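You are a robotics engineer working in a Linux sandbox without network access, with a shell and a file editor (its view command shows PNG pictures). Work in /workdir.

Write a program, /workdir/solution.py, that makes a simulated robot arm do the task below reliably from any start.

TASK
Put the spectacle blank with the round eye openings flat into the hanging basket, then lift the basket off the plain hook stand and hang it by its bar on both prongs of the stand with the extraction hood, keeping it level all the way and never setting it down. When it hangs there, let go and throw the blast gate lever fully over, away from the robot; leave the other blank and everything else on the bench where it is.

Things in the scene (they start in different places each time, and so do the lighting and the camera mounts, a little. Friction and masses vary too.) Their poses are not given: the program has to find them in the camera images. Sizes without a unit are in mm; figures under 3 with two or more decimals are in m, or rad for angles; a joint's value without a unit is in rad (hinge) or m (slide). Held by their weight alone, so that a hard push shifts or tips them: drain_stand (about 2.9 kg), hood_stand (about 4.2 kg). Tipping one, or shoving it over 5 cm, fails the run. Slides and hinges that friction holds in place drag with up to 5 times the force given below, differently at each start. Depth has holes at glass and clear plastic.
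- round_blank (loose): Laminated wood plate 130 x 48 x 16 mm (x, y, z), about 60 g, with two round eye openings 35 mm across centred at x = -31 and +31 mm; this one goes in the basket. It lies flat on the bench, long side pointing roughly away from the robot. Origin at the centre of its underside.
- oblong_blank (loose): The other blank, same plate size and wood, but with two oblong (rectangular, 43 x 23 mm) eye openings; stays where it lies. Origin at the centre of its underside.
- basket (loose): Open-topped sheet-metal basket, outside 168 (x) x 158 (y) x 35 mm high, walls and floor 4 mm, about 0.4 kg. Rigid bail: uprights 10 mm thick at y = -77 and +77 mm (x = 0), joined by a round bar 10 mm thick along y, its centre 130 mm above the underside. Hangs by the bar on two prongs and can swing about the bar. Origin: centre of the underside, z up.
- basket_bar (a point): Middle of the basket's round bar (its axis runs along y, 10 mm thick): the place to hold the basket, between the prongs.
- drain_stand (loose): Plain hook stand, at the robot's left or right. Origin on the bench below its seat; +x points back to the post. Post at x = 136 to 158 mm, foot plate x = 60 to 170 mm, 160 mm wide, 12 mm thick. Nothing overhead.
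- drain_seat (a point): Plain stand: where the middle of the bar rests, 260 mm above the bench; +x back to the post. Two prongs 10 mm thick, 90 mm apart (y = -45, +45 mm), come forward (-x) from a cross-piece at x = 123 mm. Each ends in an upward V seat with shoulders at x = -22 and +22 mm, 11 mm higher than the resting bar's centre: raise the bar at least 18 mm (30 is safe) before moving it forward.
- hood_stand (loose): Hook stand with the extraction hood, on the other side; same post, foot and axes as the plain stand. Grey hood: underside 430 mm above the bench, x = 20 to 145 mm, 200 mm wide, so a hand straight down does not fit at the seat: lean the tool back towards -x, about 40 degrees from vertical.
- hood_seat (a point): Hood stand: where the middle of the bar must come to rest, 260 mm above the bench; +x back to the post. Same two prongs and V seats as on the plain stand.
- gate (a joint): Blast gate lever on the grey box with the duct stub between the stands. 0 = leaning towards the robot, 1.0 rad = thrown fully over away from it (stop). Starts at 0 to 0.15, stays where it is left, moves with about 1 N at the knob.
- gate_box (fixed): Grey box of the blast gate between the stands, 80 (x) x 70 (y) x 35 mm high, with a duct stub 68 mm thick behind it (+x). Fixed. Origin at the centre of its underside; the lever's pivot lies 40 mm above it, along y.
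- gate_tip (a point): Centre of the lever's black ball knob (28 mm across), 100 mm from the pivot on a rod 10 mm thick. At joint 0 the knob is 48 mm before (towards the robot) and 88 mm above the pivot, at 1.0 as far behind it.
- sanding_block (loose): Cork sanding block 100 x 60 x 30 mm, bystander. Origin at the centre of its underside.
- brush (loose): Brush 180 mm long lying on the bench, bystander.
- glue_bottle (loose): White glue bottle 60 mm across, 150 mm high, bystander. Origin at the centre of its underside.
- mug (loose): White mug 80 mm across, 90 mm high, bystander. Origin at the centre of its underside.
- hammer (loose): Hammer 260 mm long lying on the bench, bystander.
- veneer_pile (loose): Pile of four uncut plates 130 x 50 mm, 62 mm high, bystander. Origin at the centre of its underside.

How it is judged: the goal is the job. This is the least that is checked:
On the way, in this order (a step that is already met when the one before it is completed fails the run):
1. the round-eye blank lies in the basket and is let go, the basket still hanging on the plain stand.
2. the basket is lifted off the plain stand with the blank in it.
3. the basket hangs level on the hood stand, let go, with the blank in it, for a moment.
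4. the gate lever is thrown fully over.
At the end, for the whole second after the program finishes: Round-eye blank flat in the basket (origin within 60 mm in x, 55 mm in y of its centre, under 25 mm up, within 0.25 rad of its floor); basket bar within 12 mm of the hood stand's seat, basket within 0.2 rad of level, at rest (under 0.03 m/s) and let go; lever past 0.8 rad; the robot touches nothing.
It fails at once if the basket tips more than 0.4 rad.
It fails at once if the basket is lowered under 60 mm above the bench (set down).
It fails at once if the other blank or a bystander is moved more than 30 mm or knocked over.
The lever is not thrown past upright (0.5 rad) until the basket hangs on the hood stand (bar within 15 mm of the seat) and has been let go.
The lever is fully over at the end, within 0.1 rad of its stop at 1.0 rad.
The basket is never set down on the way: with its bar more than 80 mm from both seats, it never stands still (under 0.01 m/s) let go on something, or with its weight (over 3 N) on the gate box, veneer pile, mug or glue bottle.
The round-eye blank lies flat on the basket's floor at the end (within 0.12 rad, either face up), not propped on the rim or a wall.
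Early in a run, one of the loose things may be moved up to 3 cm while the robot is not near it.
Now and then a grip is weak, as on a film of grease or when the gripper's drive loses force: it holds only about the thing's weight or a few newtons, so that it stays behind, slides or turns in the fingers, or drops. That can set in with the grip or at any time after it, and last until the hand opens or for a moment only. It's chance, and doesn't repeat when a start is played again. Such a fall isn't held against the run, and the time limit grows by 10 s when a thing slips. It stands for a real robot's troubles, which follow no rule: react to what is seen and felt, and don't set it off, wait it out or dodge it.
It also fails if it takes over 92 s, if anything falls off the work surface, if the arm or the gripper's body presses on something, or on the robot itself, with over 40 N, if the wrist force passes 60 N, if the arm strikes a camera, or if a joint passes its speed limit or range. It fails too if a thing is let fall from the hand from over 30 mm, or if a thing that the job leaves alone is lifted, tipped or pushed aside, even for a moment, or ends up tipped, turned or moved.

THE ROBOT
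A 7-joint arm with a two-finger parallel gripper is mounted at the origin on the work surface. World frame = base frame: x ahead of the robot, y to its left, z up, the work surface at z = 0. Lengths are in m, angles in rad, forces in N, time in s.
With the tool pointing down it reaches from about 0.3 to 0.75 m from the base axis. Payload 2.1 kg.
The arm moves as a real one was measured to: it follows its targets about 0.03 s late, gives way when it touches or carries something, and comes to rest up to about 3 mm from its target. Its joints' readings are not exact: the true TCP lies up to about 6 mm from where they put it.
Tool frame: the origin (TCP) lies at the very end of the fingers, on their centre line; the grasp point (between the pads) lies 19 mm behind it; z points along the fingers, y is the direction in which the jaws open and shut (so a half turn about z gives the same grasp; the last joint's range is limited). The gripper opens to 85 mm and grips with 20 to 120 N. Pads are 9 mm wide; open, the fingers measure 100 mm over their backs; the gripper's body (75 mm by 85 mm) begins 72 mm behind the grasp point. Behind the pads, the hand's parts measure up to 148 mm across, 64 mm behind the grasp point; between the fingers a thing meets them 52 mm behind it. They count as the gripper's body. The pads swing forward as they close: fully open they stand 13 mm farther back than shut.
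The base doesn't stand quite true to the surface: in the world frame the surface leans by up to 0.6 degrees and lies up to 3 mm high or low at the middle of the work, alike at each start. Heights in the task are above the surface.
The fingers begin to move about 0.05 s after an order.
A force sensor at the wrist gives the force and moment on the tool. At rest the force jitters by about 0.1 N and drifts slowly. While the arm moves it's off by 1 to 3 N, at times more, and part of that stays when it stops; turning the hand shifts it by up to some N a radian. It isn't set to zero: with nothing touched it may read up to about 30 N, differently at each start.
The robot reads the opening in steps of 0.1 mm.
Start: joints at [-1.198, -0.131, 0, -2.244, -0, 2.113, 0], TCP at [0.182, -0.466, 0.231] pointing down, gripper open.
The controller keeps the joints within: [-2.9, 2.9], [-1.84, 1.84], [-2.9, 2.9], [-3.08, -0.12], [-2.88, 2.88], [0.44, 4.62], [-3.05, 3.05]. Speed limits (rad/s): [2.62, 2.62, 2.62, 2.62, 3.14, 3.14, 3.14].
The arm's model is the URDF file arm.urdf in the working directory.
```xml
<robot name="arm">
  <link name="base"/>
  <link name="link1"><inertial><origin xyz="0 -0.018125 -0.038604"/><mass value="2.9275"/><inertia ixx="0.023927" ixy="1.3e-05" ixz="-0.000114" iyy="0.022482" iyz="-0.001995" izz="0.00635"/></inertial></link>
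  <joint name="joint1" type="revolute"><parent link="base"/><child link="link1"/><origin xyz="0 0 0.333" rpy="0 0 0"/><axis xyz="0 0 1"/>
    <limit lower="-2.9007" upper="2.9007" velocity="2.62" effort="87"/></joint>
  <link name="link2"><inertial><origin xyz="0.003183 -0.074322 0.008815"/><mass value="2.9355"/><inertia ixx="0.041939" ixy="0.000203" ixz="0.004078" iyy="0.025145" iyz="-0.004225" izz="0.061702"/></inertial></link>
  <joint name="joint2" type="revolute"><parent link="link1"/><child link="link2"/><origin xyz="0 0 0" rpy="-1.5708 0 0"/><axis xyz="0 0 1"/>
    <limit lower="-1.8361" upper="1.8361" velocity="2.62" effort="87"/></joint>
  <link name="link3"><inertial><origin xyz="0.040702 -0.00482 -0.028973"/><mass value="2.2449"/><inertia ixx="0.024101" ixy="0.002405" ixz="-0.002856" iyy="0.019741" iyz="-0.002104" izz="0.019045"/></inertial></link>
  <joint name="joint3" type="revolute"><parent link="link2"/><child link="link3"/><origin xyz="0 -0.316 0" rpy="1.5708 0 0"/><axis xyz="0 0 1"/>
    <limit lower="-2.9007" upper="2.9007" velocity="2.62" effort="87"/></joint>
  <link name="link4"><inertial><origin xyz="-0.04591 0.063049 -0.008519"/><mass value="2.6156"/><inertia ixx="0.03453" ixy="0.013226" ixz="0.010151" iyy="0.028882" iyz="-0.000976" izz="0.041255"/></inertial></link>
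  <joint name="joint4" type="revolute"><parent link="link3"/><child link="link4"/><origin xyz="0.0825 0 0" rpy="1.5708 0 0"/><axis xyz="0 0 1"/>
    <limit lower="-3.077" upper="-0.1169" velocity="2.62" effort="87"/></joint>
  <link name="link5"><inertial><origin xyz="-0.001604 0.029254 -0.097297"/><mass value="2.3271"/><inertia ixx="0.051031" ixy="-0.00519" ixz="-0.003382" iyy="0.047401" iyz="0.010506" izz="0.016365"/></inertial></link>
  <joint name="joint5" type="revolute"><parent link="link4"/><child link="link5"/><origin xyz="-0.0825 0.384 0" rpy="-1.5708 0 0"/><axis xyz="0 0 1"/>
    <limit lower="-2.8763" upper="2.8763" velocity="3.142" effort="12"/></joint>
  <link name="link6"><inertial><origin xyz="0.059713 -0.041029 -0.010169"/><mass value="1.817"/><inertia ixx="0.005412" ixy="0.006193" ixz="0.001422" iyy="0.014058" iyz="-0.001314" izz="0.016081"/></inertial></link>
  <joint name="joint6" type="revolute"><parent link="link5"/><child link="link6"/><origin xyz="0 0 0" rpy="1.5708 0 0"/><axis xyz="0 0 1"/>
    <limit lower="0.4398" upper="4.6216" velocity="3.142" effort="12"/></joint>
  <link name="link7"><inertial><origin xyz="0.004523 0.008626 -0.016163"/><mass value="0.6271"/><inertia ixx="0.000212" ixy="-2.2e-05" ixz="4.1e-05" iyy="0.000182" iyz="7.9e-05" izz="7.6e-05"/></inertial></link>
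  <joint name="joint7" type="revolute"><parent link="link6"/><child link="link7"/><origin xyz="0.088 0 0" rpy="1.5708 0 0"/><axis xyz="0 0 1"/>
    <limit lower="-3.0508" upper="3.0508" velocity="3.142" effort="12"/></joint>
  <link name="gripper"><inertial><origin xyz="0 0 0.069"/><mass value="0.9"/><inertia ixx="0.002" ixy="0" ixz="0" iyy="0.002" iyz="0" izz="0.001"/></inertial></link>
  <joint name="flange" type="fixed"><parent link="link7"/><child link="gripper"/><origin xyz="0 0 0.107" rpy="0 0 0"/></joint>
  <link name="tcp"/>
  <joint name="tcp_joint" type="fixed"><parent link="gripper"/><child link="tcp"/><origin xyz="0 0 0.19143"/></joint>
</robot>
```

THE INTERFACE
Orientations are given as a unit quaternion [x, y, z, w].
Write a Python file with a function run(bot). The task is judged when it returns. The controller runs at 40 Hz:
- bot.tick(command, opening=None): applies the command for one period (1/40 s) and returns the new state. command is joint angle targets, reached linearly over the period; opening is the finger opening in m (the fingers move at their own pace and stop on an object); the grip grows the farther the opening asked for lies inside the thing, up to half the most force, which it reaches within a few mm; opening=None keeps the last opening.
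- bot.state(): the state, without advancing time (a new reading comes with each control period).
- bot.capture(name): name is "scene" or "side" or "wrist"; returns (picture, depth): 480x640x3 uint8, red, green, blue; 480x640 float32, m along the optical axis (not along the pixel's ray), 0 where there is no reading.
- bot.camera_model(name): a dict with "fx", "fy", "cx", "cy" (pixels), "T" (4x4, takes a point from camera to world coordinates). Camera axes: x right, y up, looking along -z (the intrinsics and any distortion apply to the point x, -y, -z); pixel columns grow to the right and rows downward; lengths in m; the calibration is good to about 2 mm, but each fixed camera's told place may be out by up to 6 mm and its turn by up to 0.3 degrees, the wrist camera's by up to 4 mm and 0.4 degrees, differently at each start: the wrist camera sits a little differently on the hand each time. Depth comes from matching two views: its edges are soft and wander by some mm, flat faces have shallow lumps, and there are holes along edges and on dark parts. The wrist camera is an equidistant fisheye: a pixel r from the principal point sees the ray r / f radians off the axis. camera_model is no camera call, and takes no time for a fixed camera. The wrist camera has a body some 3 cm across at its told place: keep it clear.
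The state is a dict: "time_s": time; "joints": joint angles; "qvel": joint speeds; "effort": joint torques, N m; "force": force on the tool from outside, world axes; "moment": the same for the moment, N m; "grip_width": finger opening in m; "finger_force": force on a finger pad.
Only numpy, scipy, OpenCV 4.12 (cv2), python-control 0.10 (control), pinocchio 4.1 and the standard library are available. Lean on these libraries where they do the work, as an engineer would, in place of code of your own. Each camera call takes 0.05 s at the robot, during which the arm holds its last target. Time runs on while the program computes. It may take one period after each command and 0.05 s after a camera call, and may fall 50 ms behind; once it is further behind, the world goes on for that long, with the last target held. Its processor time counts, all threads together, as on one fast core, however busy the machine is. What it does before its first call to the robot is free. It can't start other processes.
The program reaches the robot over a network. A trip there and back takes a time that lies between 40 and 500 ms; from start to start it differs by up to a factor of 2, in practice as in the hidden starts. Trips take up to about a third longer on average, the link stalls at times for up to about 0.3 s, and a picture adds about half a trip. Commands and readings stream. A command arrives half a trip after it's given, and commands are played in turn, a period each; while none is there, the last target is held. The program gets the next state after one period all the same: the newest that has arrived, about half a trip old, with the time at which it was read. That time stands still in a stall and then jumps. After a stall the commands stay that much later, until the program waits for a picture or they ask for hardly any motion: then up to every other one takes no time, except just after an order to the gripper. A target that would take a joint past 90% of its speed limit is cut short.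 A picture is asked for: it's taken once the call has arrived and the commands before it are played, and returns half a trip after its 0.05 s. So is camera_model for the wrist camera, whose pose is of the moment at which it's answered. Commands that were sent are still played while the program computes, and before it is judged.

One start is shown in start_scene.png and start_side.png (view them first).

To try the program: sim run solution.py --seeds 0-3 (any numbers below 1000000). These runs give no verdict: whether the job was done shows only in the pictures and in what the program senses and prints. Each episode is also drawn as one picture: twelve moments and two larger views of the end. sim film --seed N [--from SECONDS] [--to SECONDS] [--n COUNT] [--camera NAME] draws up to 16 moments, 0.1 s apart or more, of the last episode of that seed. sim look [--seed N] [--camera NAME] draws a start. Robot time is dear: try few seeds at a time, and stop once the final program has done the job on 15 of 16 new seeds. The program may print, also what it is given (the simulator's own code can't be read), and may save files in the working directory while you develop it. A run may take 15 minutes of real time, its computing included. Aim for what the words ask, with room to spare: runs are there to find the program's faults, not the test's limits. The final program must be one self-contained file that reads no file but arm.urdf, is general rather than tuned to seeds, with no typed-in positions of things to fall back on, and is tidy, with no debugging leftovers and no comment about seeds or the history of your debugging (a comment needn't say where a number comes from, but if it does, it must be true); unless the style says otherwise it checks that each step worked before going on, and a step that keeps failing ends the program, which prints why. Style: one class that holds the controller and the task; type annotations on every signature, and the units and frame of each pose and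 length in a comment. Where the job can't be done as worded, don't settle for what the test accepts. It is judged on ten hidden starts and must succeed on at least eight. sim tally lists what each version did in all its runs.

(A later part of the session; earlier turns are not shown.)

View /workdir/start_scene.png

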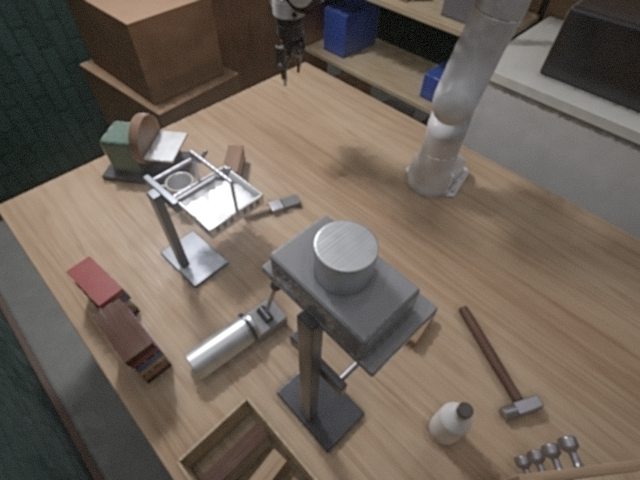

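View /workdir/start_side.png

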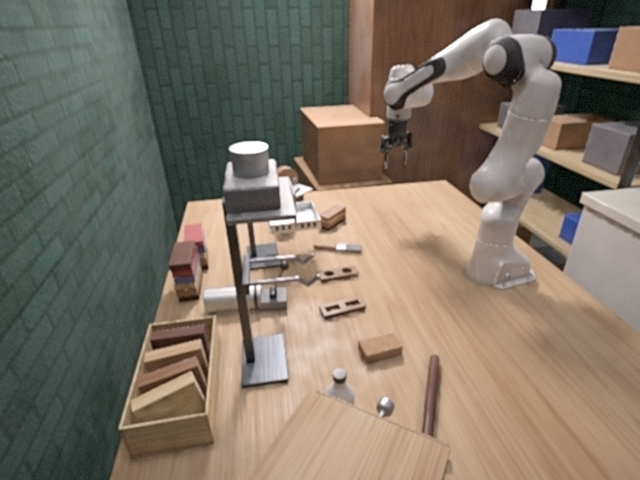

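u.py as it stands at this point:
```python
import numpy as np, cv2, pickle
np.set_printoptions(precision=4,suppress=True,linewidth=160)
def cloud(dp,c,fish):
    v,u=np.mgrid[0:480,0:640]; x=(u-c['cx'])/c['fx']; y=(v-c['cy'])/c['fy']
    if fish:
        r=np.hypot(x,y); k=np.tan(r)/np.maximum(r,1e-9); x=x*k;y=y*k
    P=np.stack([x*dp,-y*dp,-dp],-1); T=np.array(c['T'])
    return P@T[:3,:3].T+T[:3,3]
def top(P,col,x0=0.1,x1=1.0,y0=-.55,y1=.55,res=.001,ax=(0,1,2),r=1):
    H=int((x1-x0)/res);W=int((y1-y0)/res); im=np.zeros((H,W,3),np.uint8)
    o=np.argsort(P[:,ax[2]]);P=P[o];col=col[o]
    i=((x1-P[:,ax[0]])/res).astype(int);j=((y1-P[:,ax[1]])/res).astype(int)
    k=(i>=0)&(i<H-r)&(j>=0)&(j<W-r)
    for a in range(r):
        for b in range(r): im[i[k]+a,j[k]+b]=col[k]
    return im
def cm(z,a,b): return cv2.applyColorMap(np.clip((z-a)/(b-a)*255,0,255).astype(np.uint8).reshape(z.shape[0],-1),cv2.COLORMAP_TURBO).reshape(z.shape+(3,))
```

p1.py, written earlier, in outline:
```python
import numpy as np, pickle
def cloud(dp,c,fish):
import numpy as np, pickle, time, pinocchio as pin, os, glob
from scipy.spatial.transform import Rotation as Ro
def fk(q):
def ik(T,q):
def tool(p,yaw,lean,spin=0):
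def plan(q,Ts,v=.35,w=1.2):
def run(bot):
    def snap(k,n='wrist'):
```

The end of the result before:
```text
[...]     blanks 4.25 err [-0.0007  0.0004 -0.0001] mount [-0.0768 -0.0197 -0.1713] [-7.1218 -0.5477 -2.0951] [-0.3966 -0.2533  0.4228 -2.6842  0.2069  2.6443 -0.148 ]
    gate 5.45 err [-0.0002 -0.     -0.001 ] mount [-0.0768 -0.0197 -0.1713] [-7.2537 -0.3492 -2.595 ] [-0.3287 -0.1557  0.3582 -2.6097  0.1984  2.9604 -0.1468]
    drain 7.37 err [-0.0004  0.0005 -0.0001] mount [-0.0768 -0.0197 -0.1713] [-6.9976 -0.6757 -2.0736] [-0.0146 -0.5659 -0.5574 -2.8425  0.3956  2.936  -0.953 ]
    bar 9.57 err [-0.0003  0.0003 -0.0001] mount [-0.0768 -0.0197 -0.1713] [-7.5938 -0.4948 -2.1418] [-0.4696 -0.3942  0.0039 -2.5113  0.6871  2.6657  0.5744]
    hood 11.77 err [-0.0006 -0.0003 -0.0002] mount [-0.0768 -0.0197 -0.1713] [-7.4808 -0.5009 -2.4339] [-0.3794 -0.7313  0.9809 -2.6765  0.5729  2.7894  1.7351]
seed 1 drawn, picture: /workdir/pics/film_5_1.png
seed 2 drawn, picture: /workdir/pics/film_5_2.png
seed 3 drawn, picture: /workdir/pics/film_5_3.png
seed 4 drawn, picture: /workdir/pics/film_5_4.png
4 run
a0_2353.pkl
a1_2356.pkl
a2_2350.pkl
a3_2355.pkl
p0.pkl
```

```bash
cd /workdir; cat > v1.py <<'E'
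from u import *
import glob,sys
for n,f in enumerate(sorted(glob.glob('data/a*'))[:2]):
    o=pickle.load(open(f,'rb'));R=[]
    for k in ['survey','blanks','gate','drain','bar','hood']:
        im,dp,c,s=o[k];P=cloud(dp,c,True);h=cm(P[...,2],-.02,.4 if k!='blanks' else .05);h[dp==0]=0;R.append(np.hstack([im[...,::-1],h]))
    cv2.imwrite(f'm{n}.png',np.hstack([np.vstack(R[:3]),np.vstack(R[3:])]))
E
python3 v1.py
```

View /workdir/m0.png

View /workdir/m1.png

View /workdir/pics/film_5_1.png

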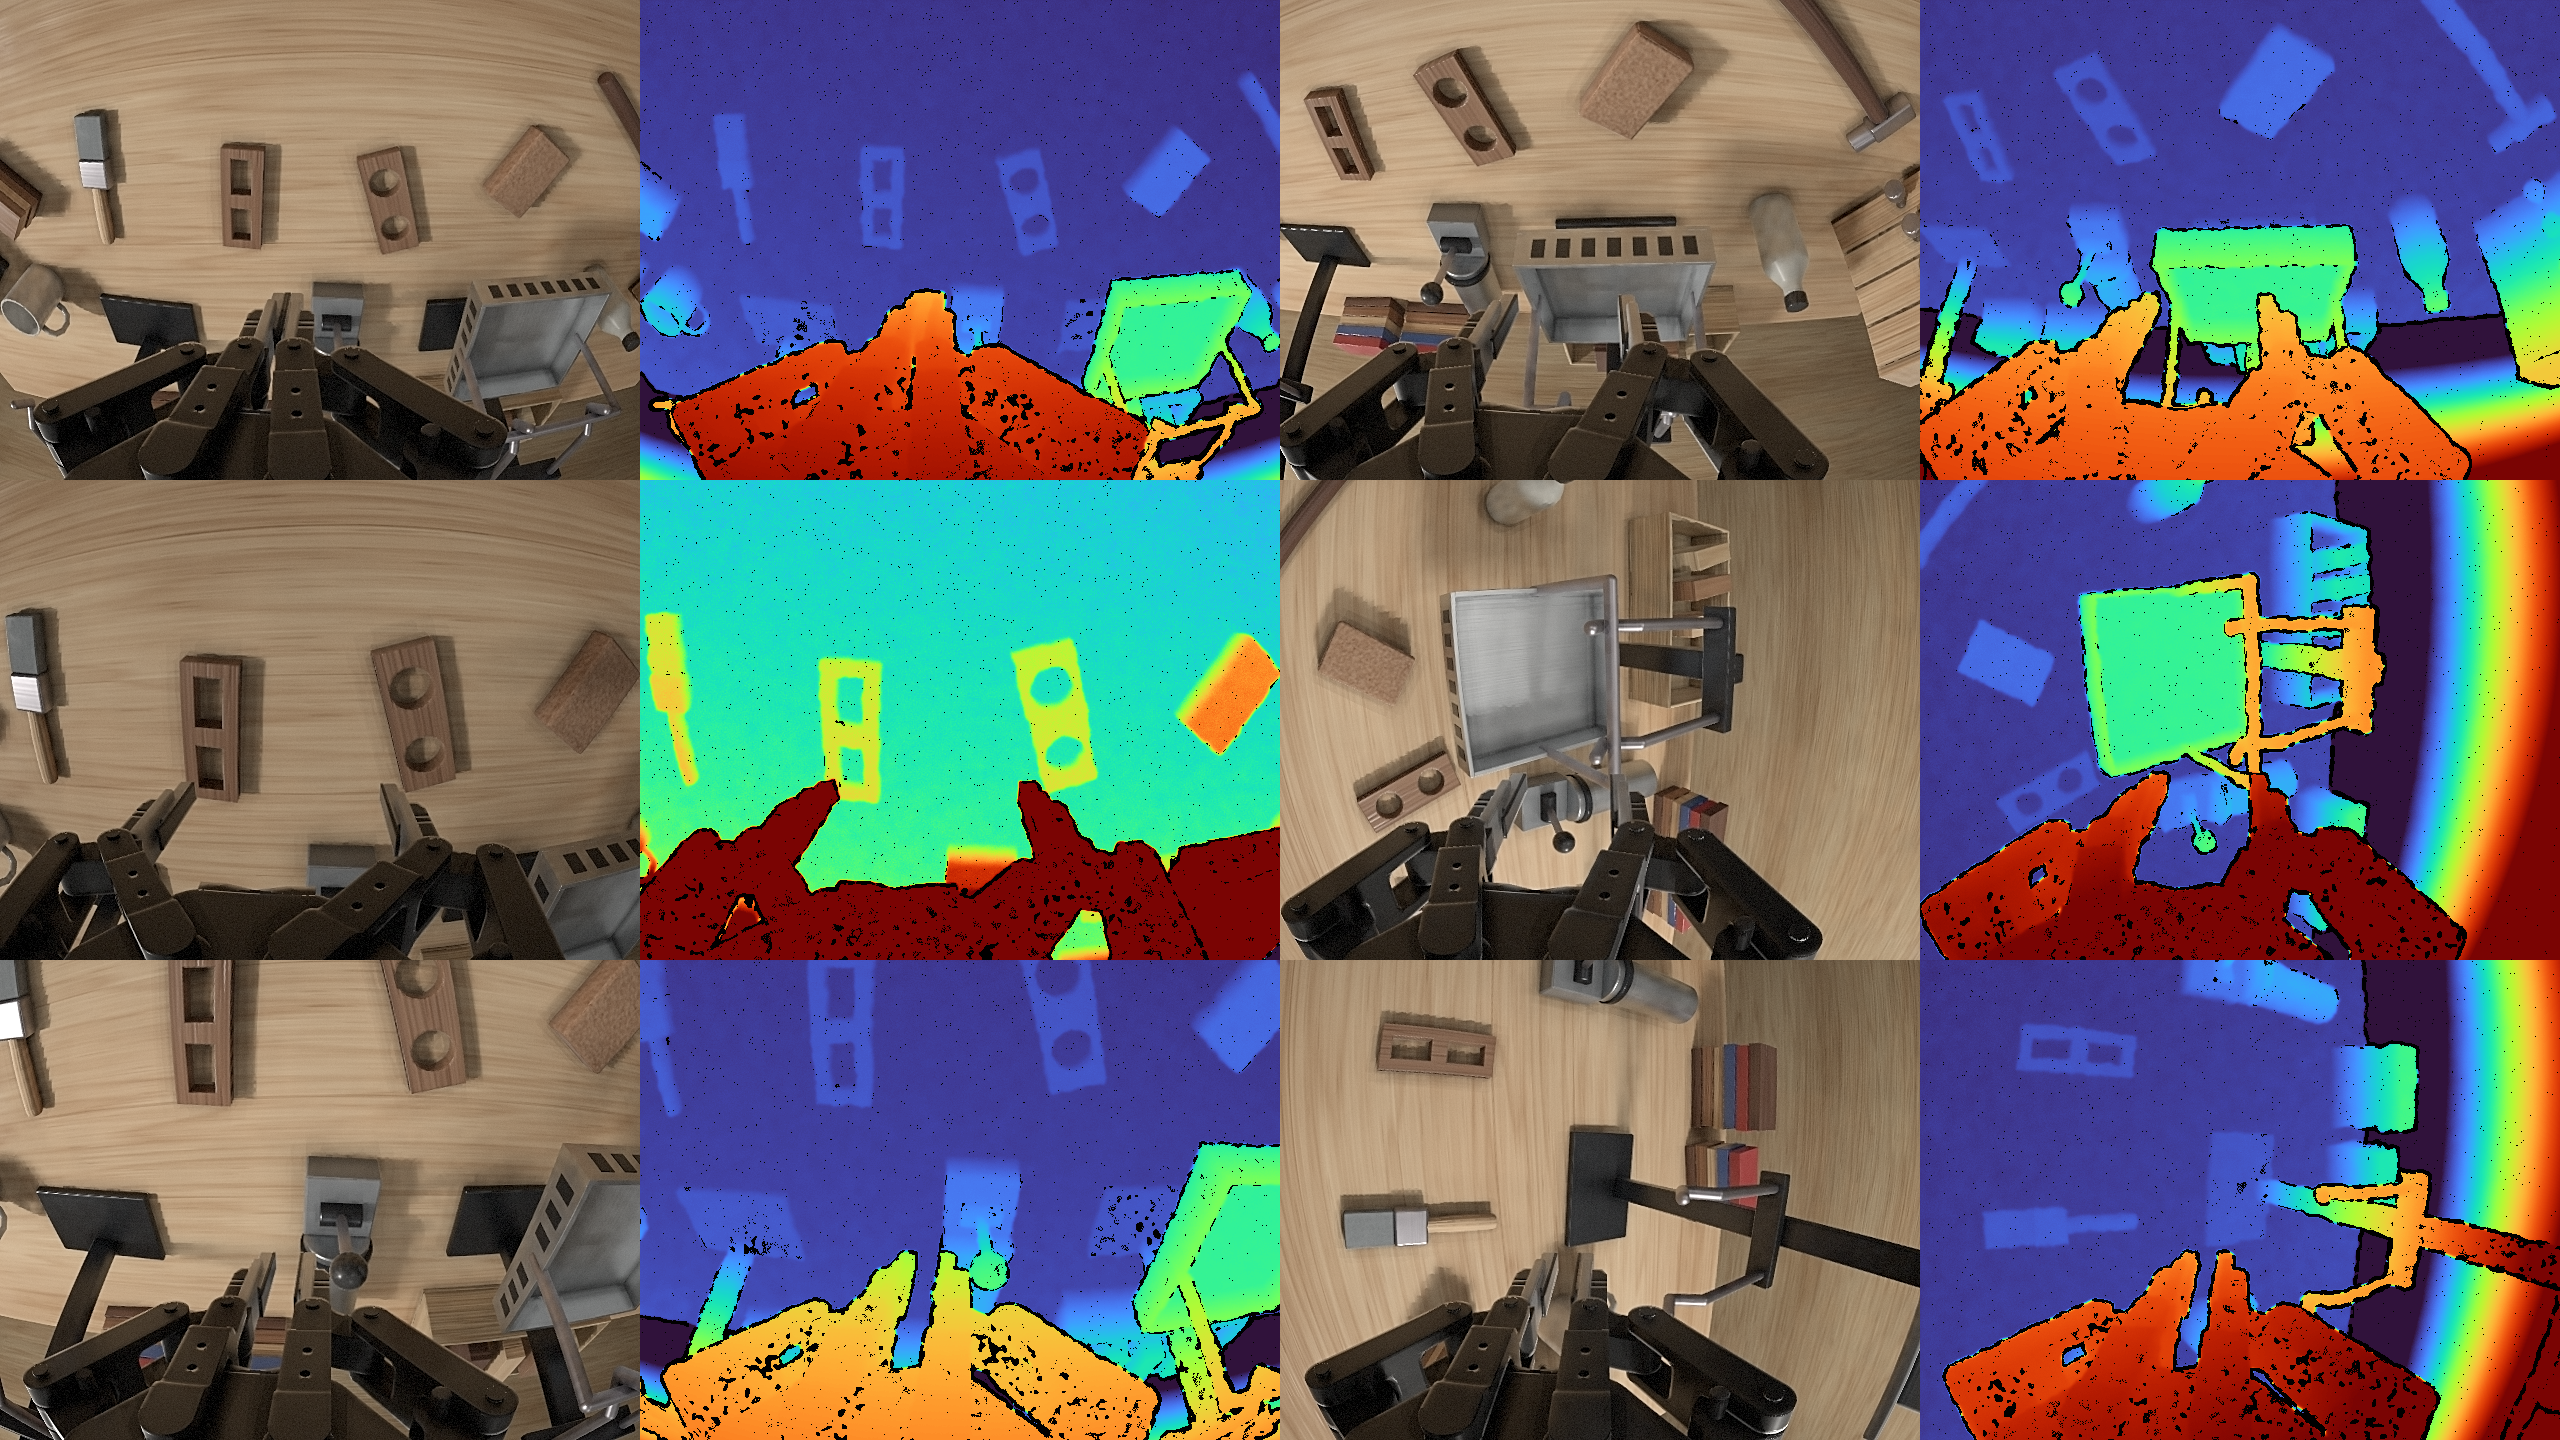

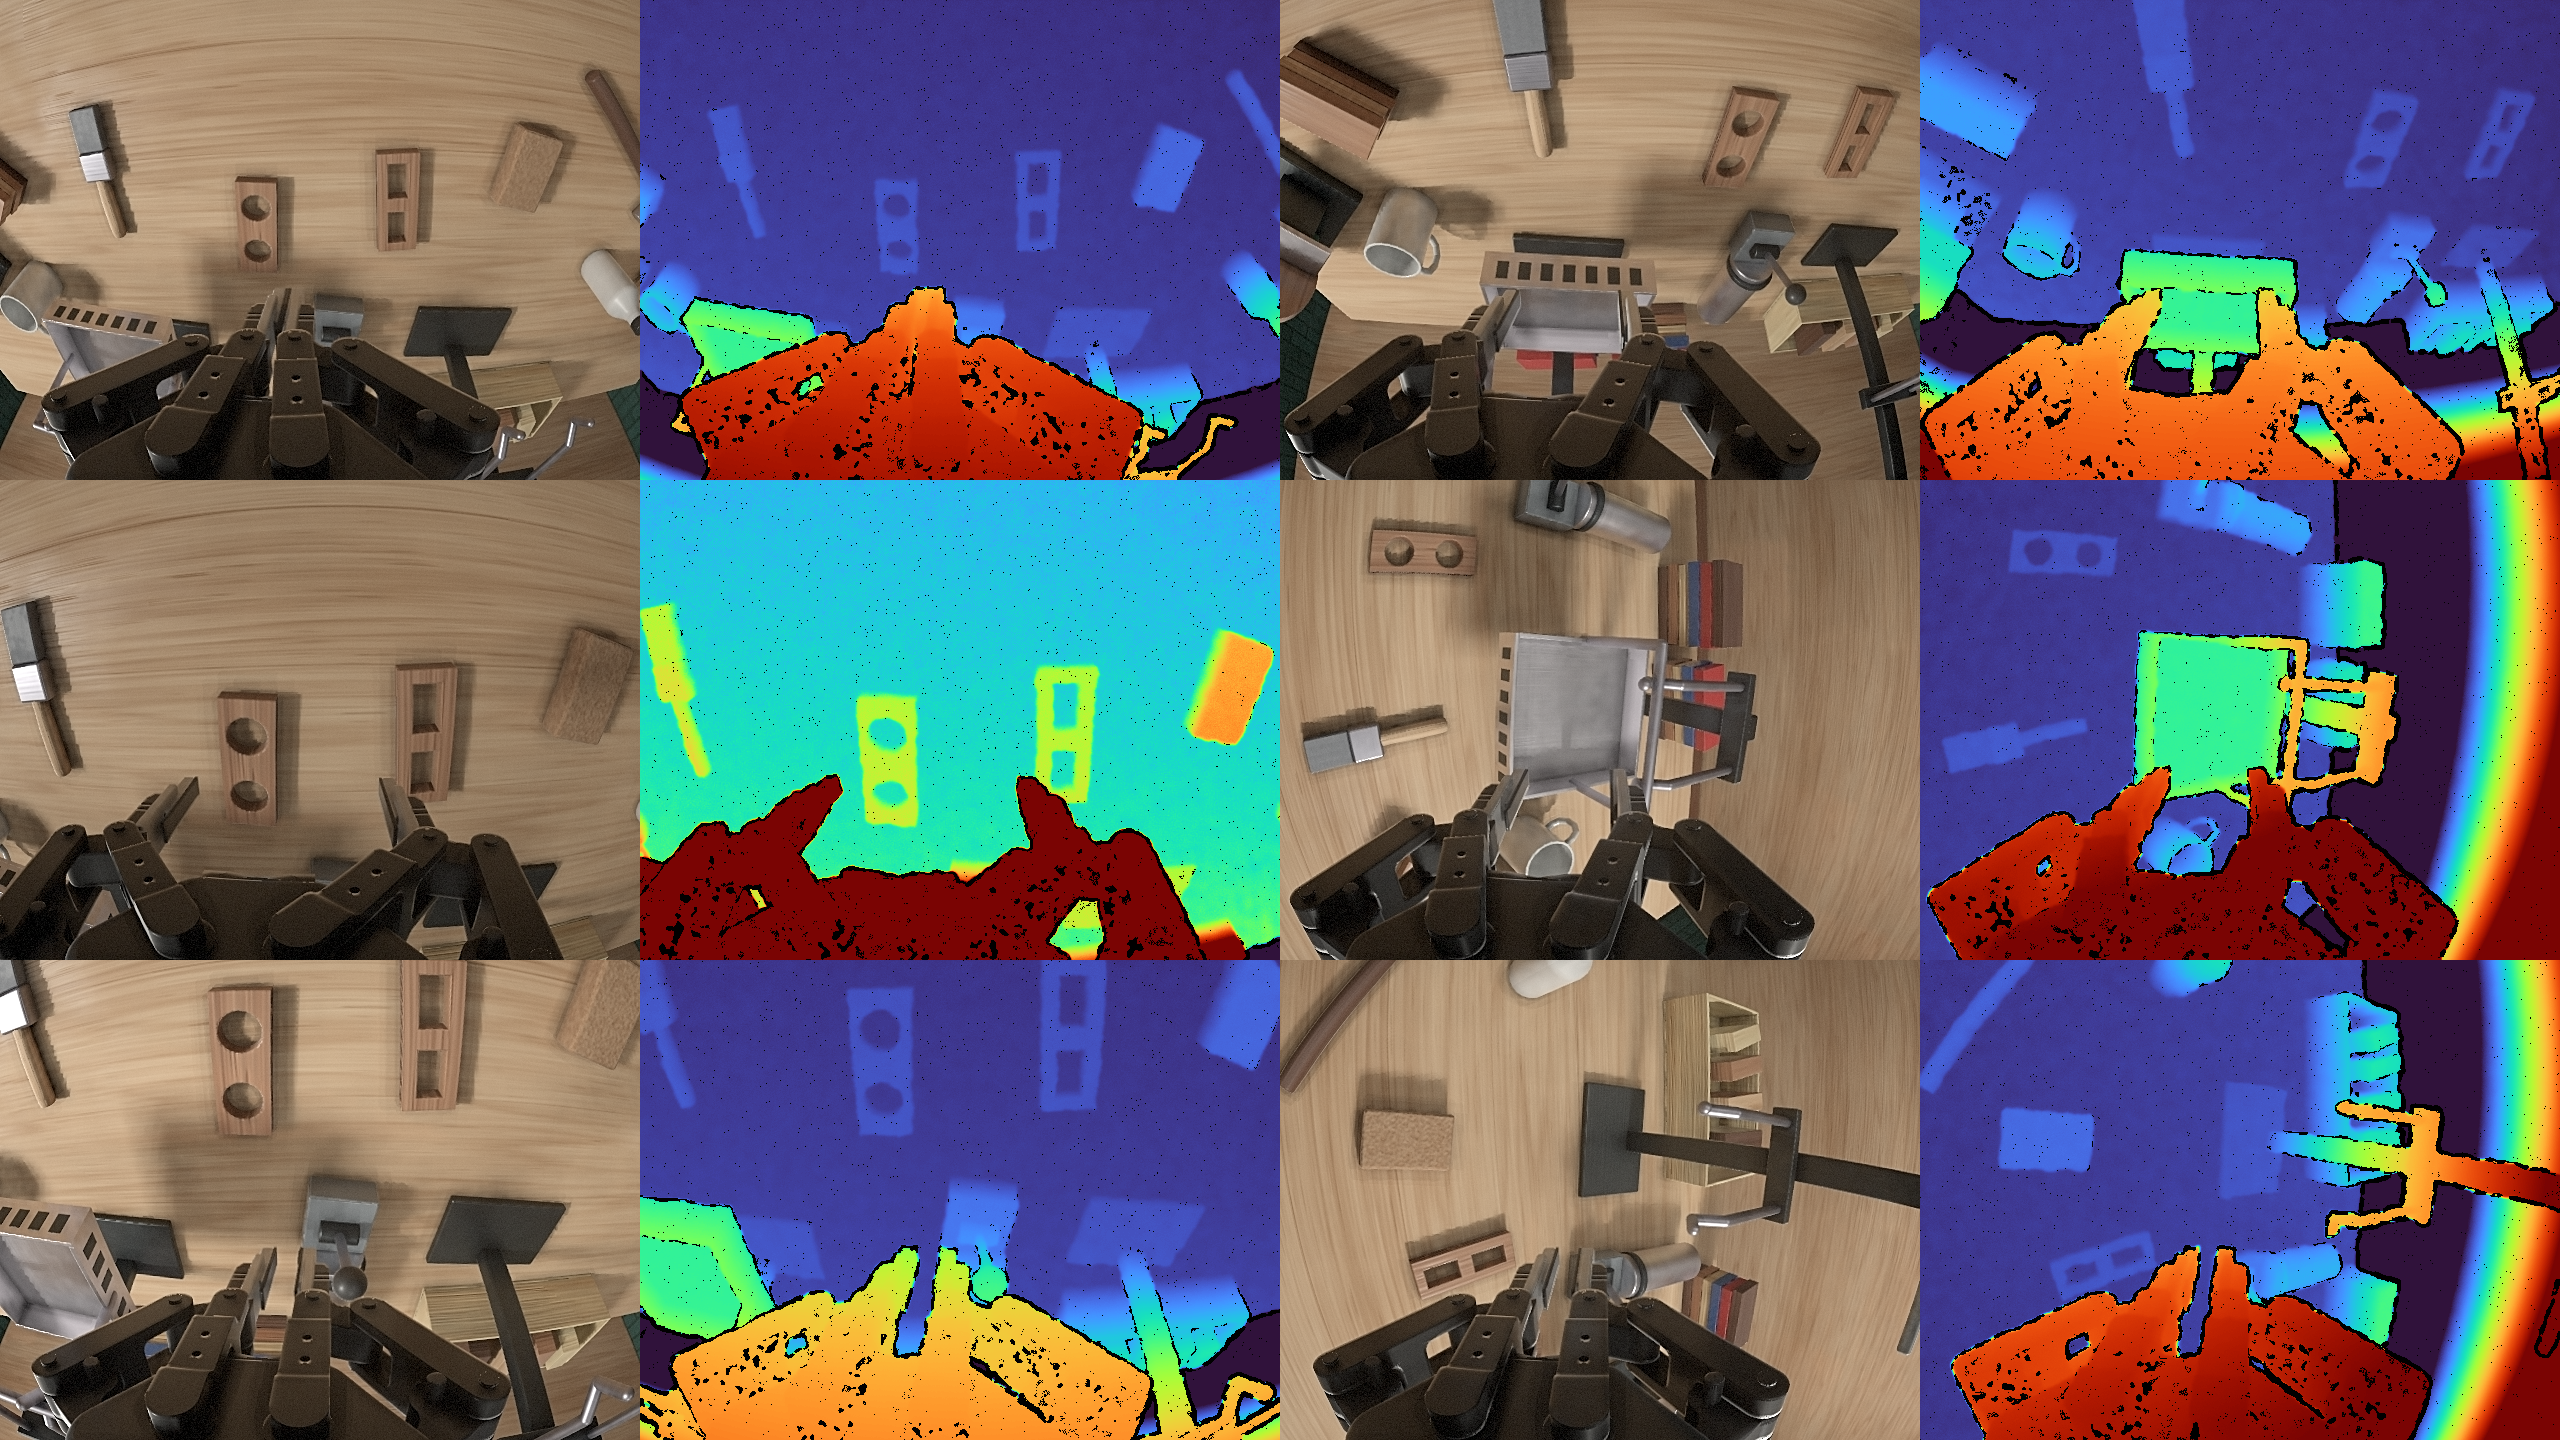

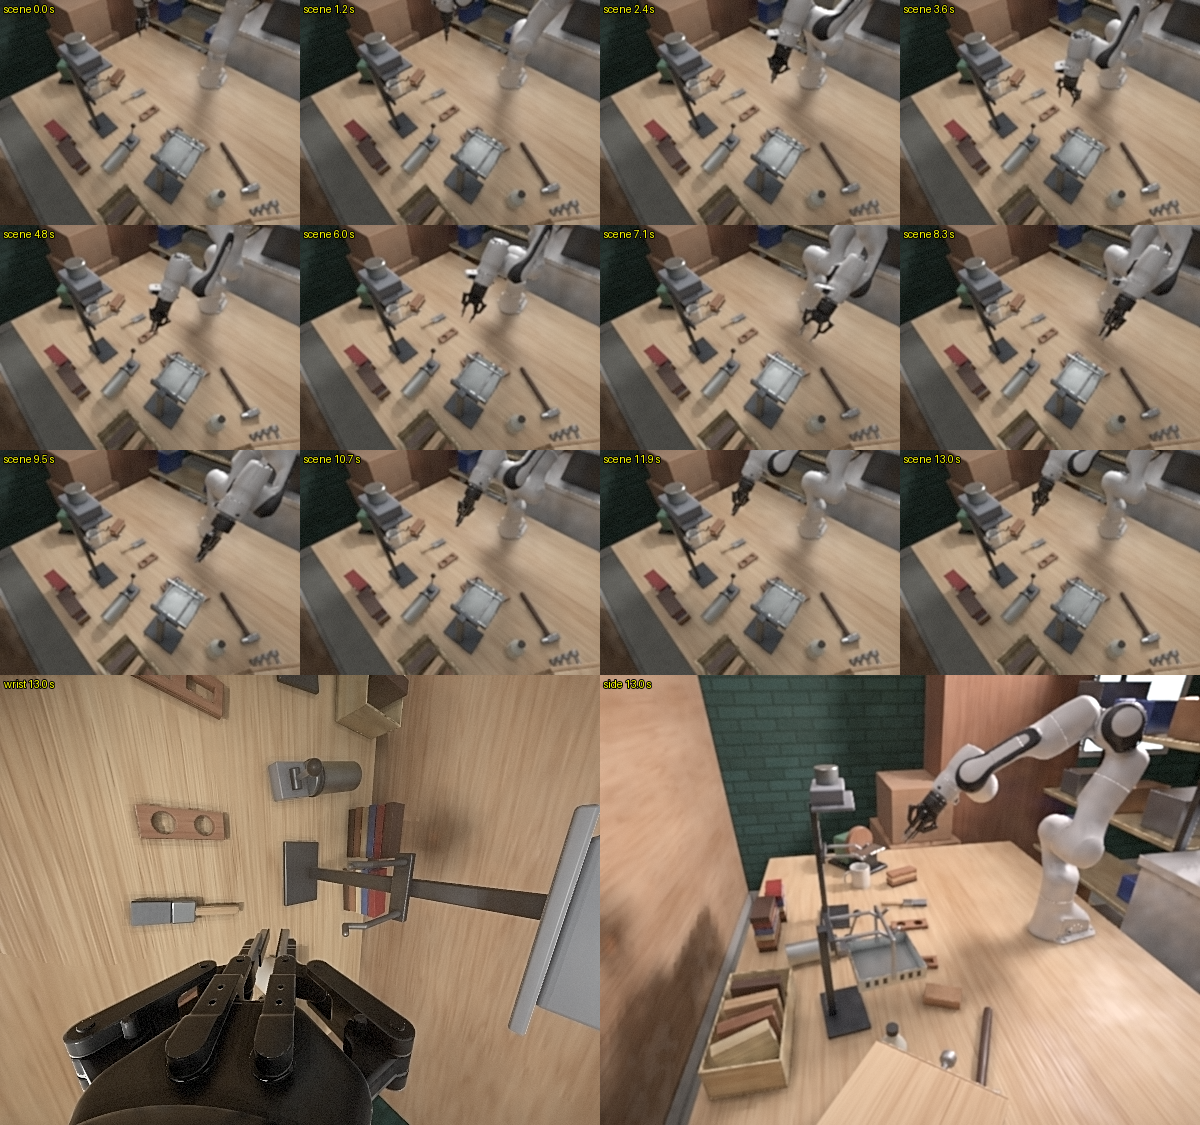

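```bash
cd /workdir; cat > v2.py <<'E'
from u import *
import glob,sys
from p1 import fk
def clean(dp,t=.012):
    k=np.ones((3,3),np.uint8);hi=cv2.dilate(dp,k);lo=cv2.erode(np.where(dp>0,dp,9).astype(np.float32),k)
    return (dp>0)&(hi-lo<t)
rows=[]
for n,f in enumerate(sorted(glob.glob('data/a*'))):
    o=pickle.load(open(f,'rb'));R=[]
    for k in ['start','survey','bar']:
        im,dp,c,s=o[k];P=cloud(dp,c,True)[clean(dp,.006)];T=np.linalg.inv(fk(s['joints']));P=P@T[:3,:3].T+T[:3,3]
        P=P[P[:,2]<.02]
        a=top(P,cm(P[:,0],-.04,.02),-.11,.02,-.08,.08,.0004,(2,1,0));b=top(P,cm(P[:,1],-.06,.06),-.11,.02,-.05,.03,.0004,(2,0,1))
        a[50,:]=255;a[:,200]=255;b[50,:]=255;b[:,75]=255
        R+=[a,b]
    rows.append(np.hstack(R))
cv2.imwrite('m.png',np.vstack(rows))
rows=[]
for n,f in enumerate(sorted(glob.glob('data/a*'))[:2]):
    o=pickle.load(open(f,'rb'));R=[]
    for k in ['bar','hood','gate']:
        im,dp,c,s=o[k];P=cloud(dp,c,True)[clean(dp)];T=fk(s['joints']);y=T[1,3]
        P=P[abs(P[:,1]-y)<.12]
        a=top(P,cm(P[:,2],0,.3),.48,.88,y-.15,y+.15,.0007);b=top(P,cm(P[:,1]-y,-.12,.12),-.02,.38,.48,.88,.0007,(2,0,1))
        R.append(np.hstack([a[:571],b[:571]]))
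    rows.append(np.vstack([r[:,:998] for r in R]))
cv2.imwrite('m2.png',np.hstack(rows))
E
python3 v2.py
```

View /workdir/m.png

View /workdir/m2.png

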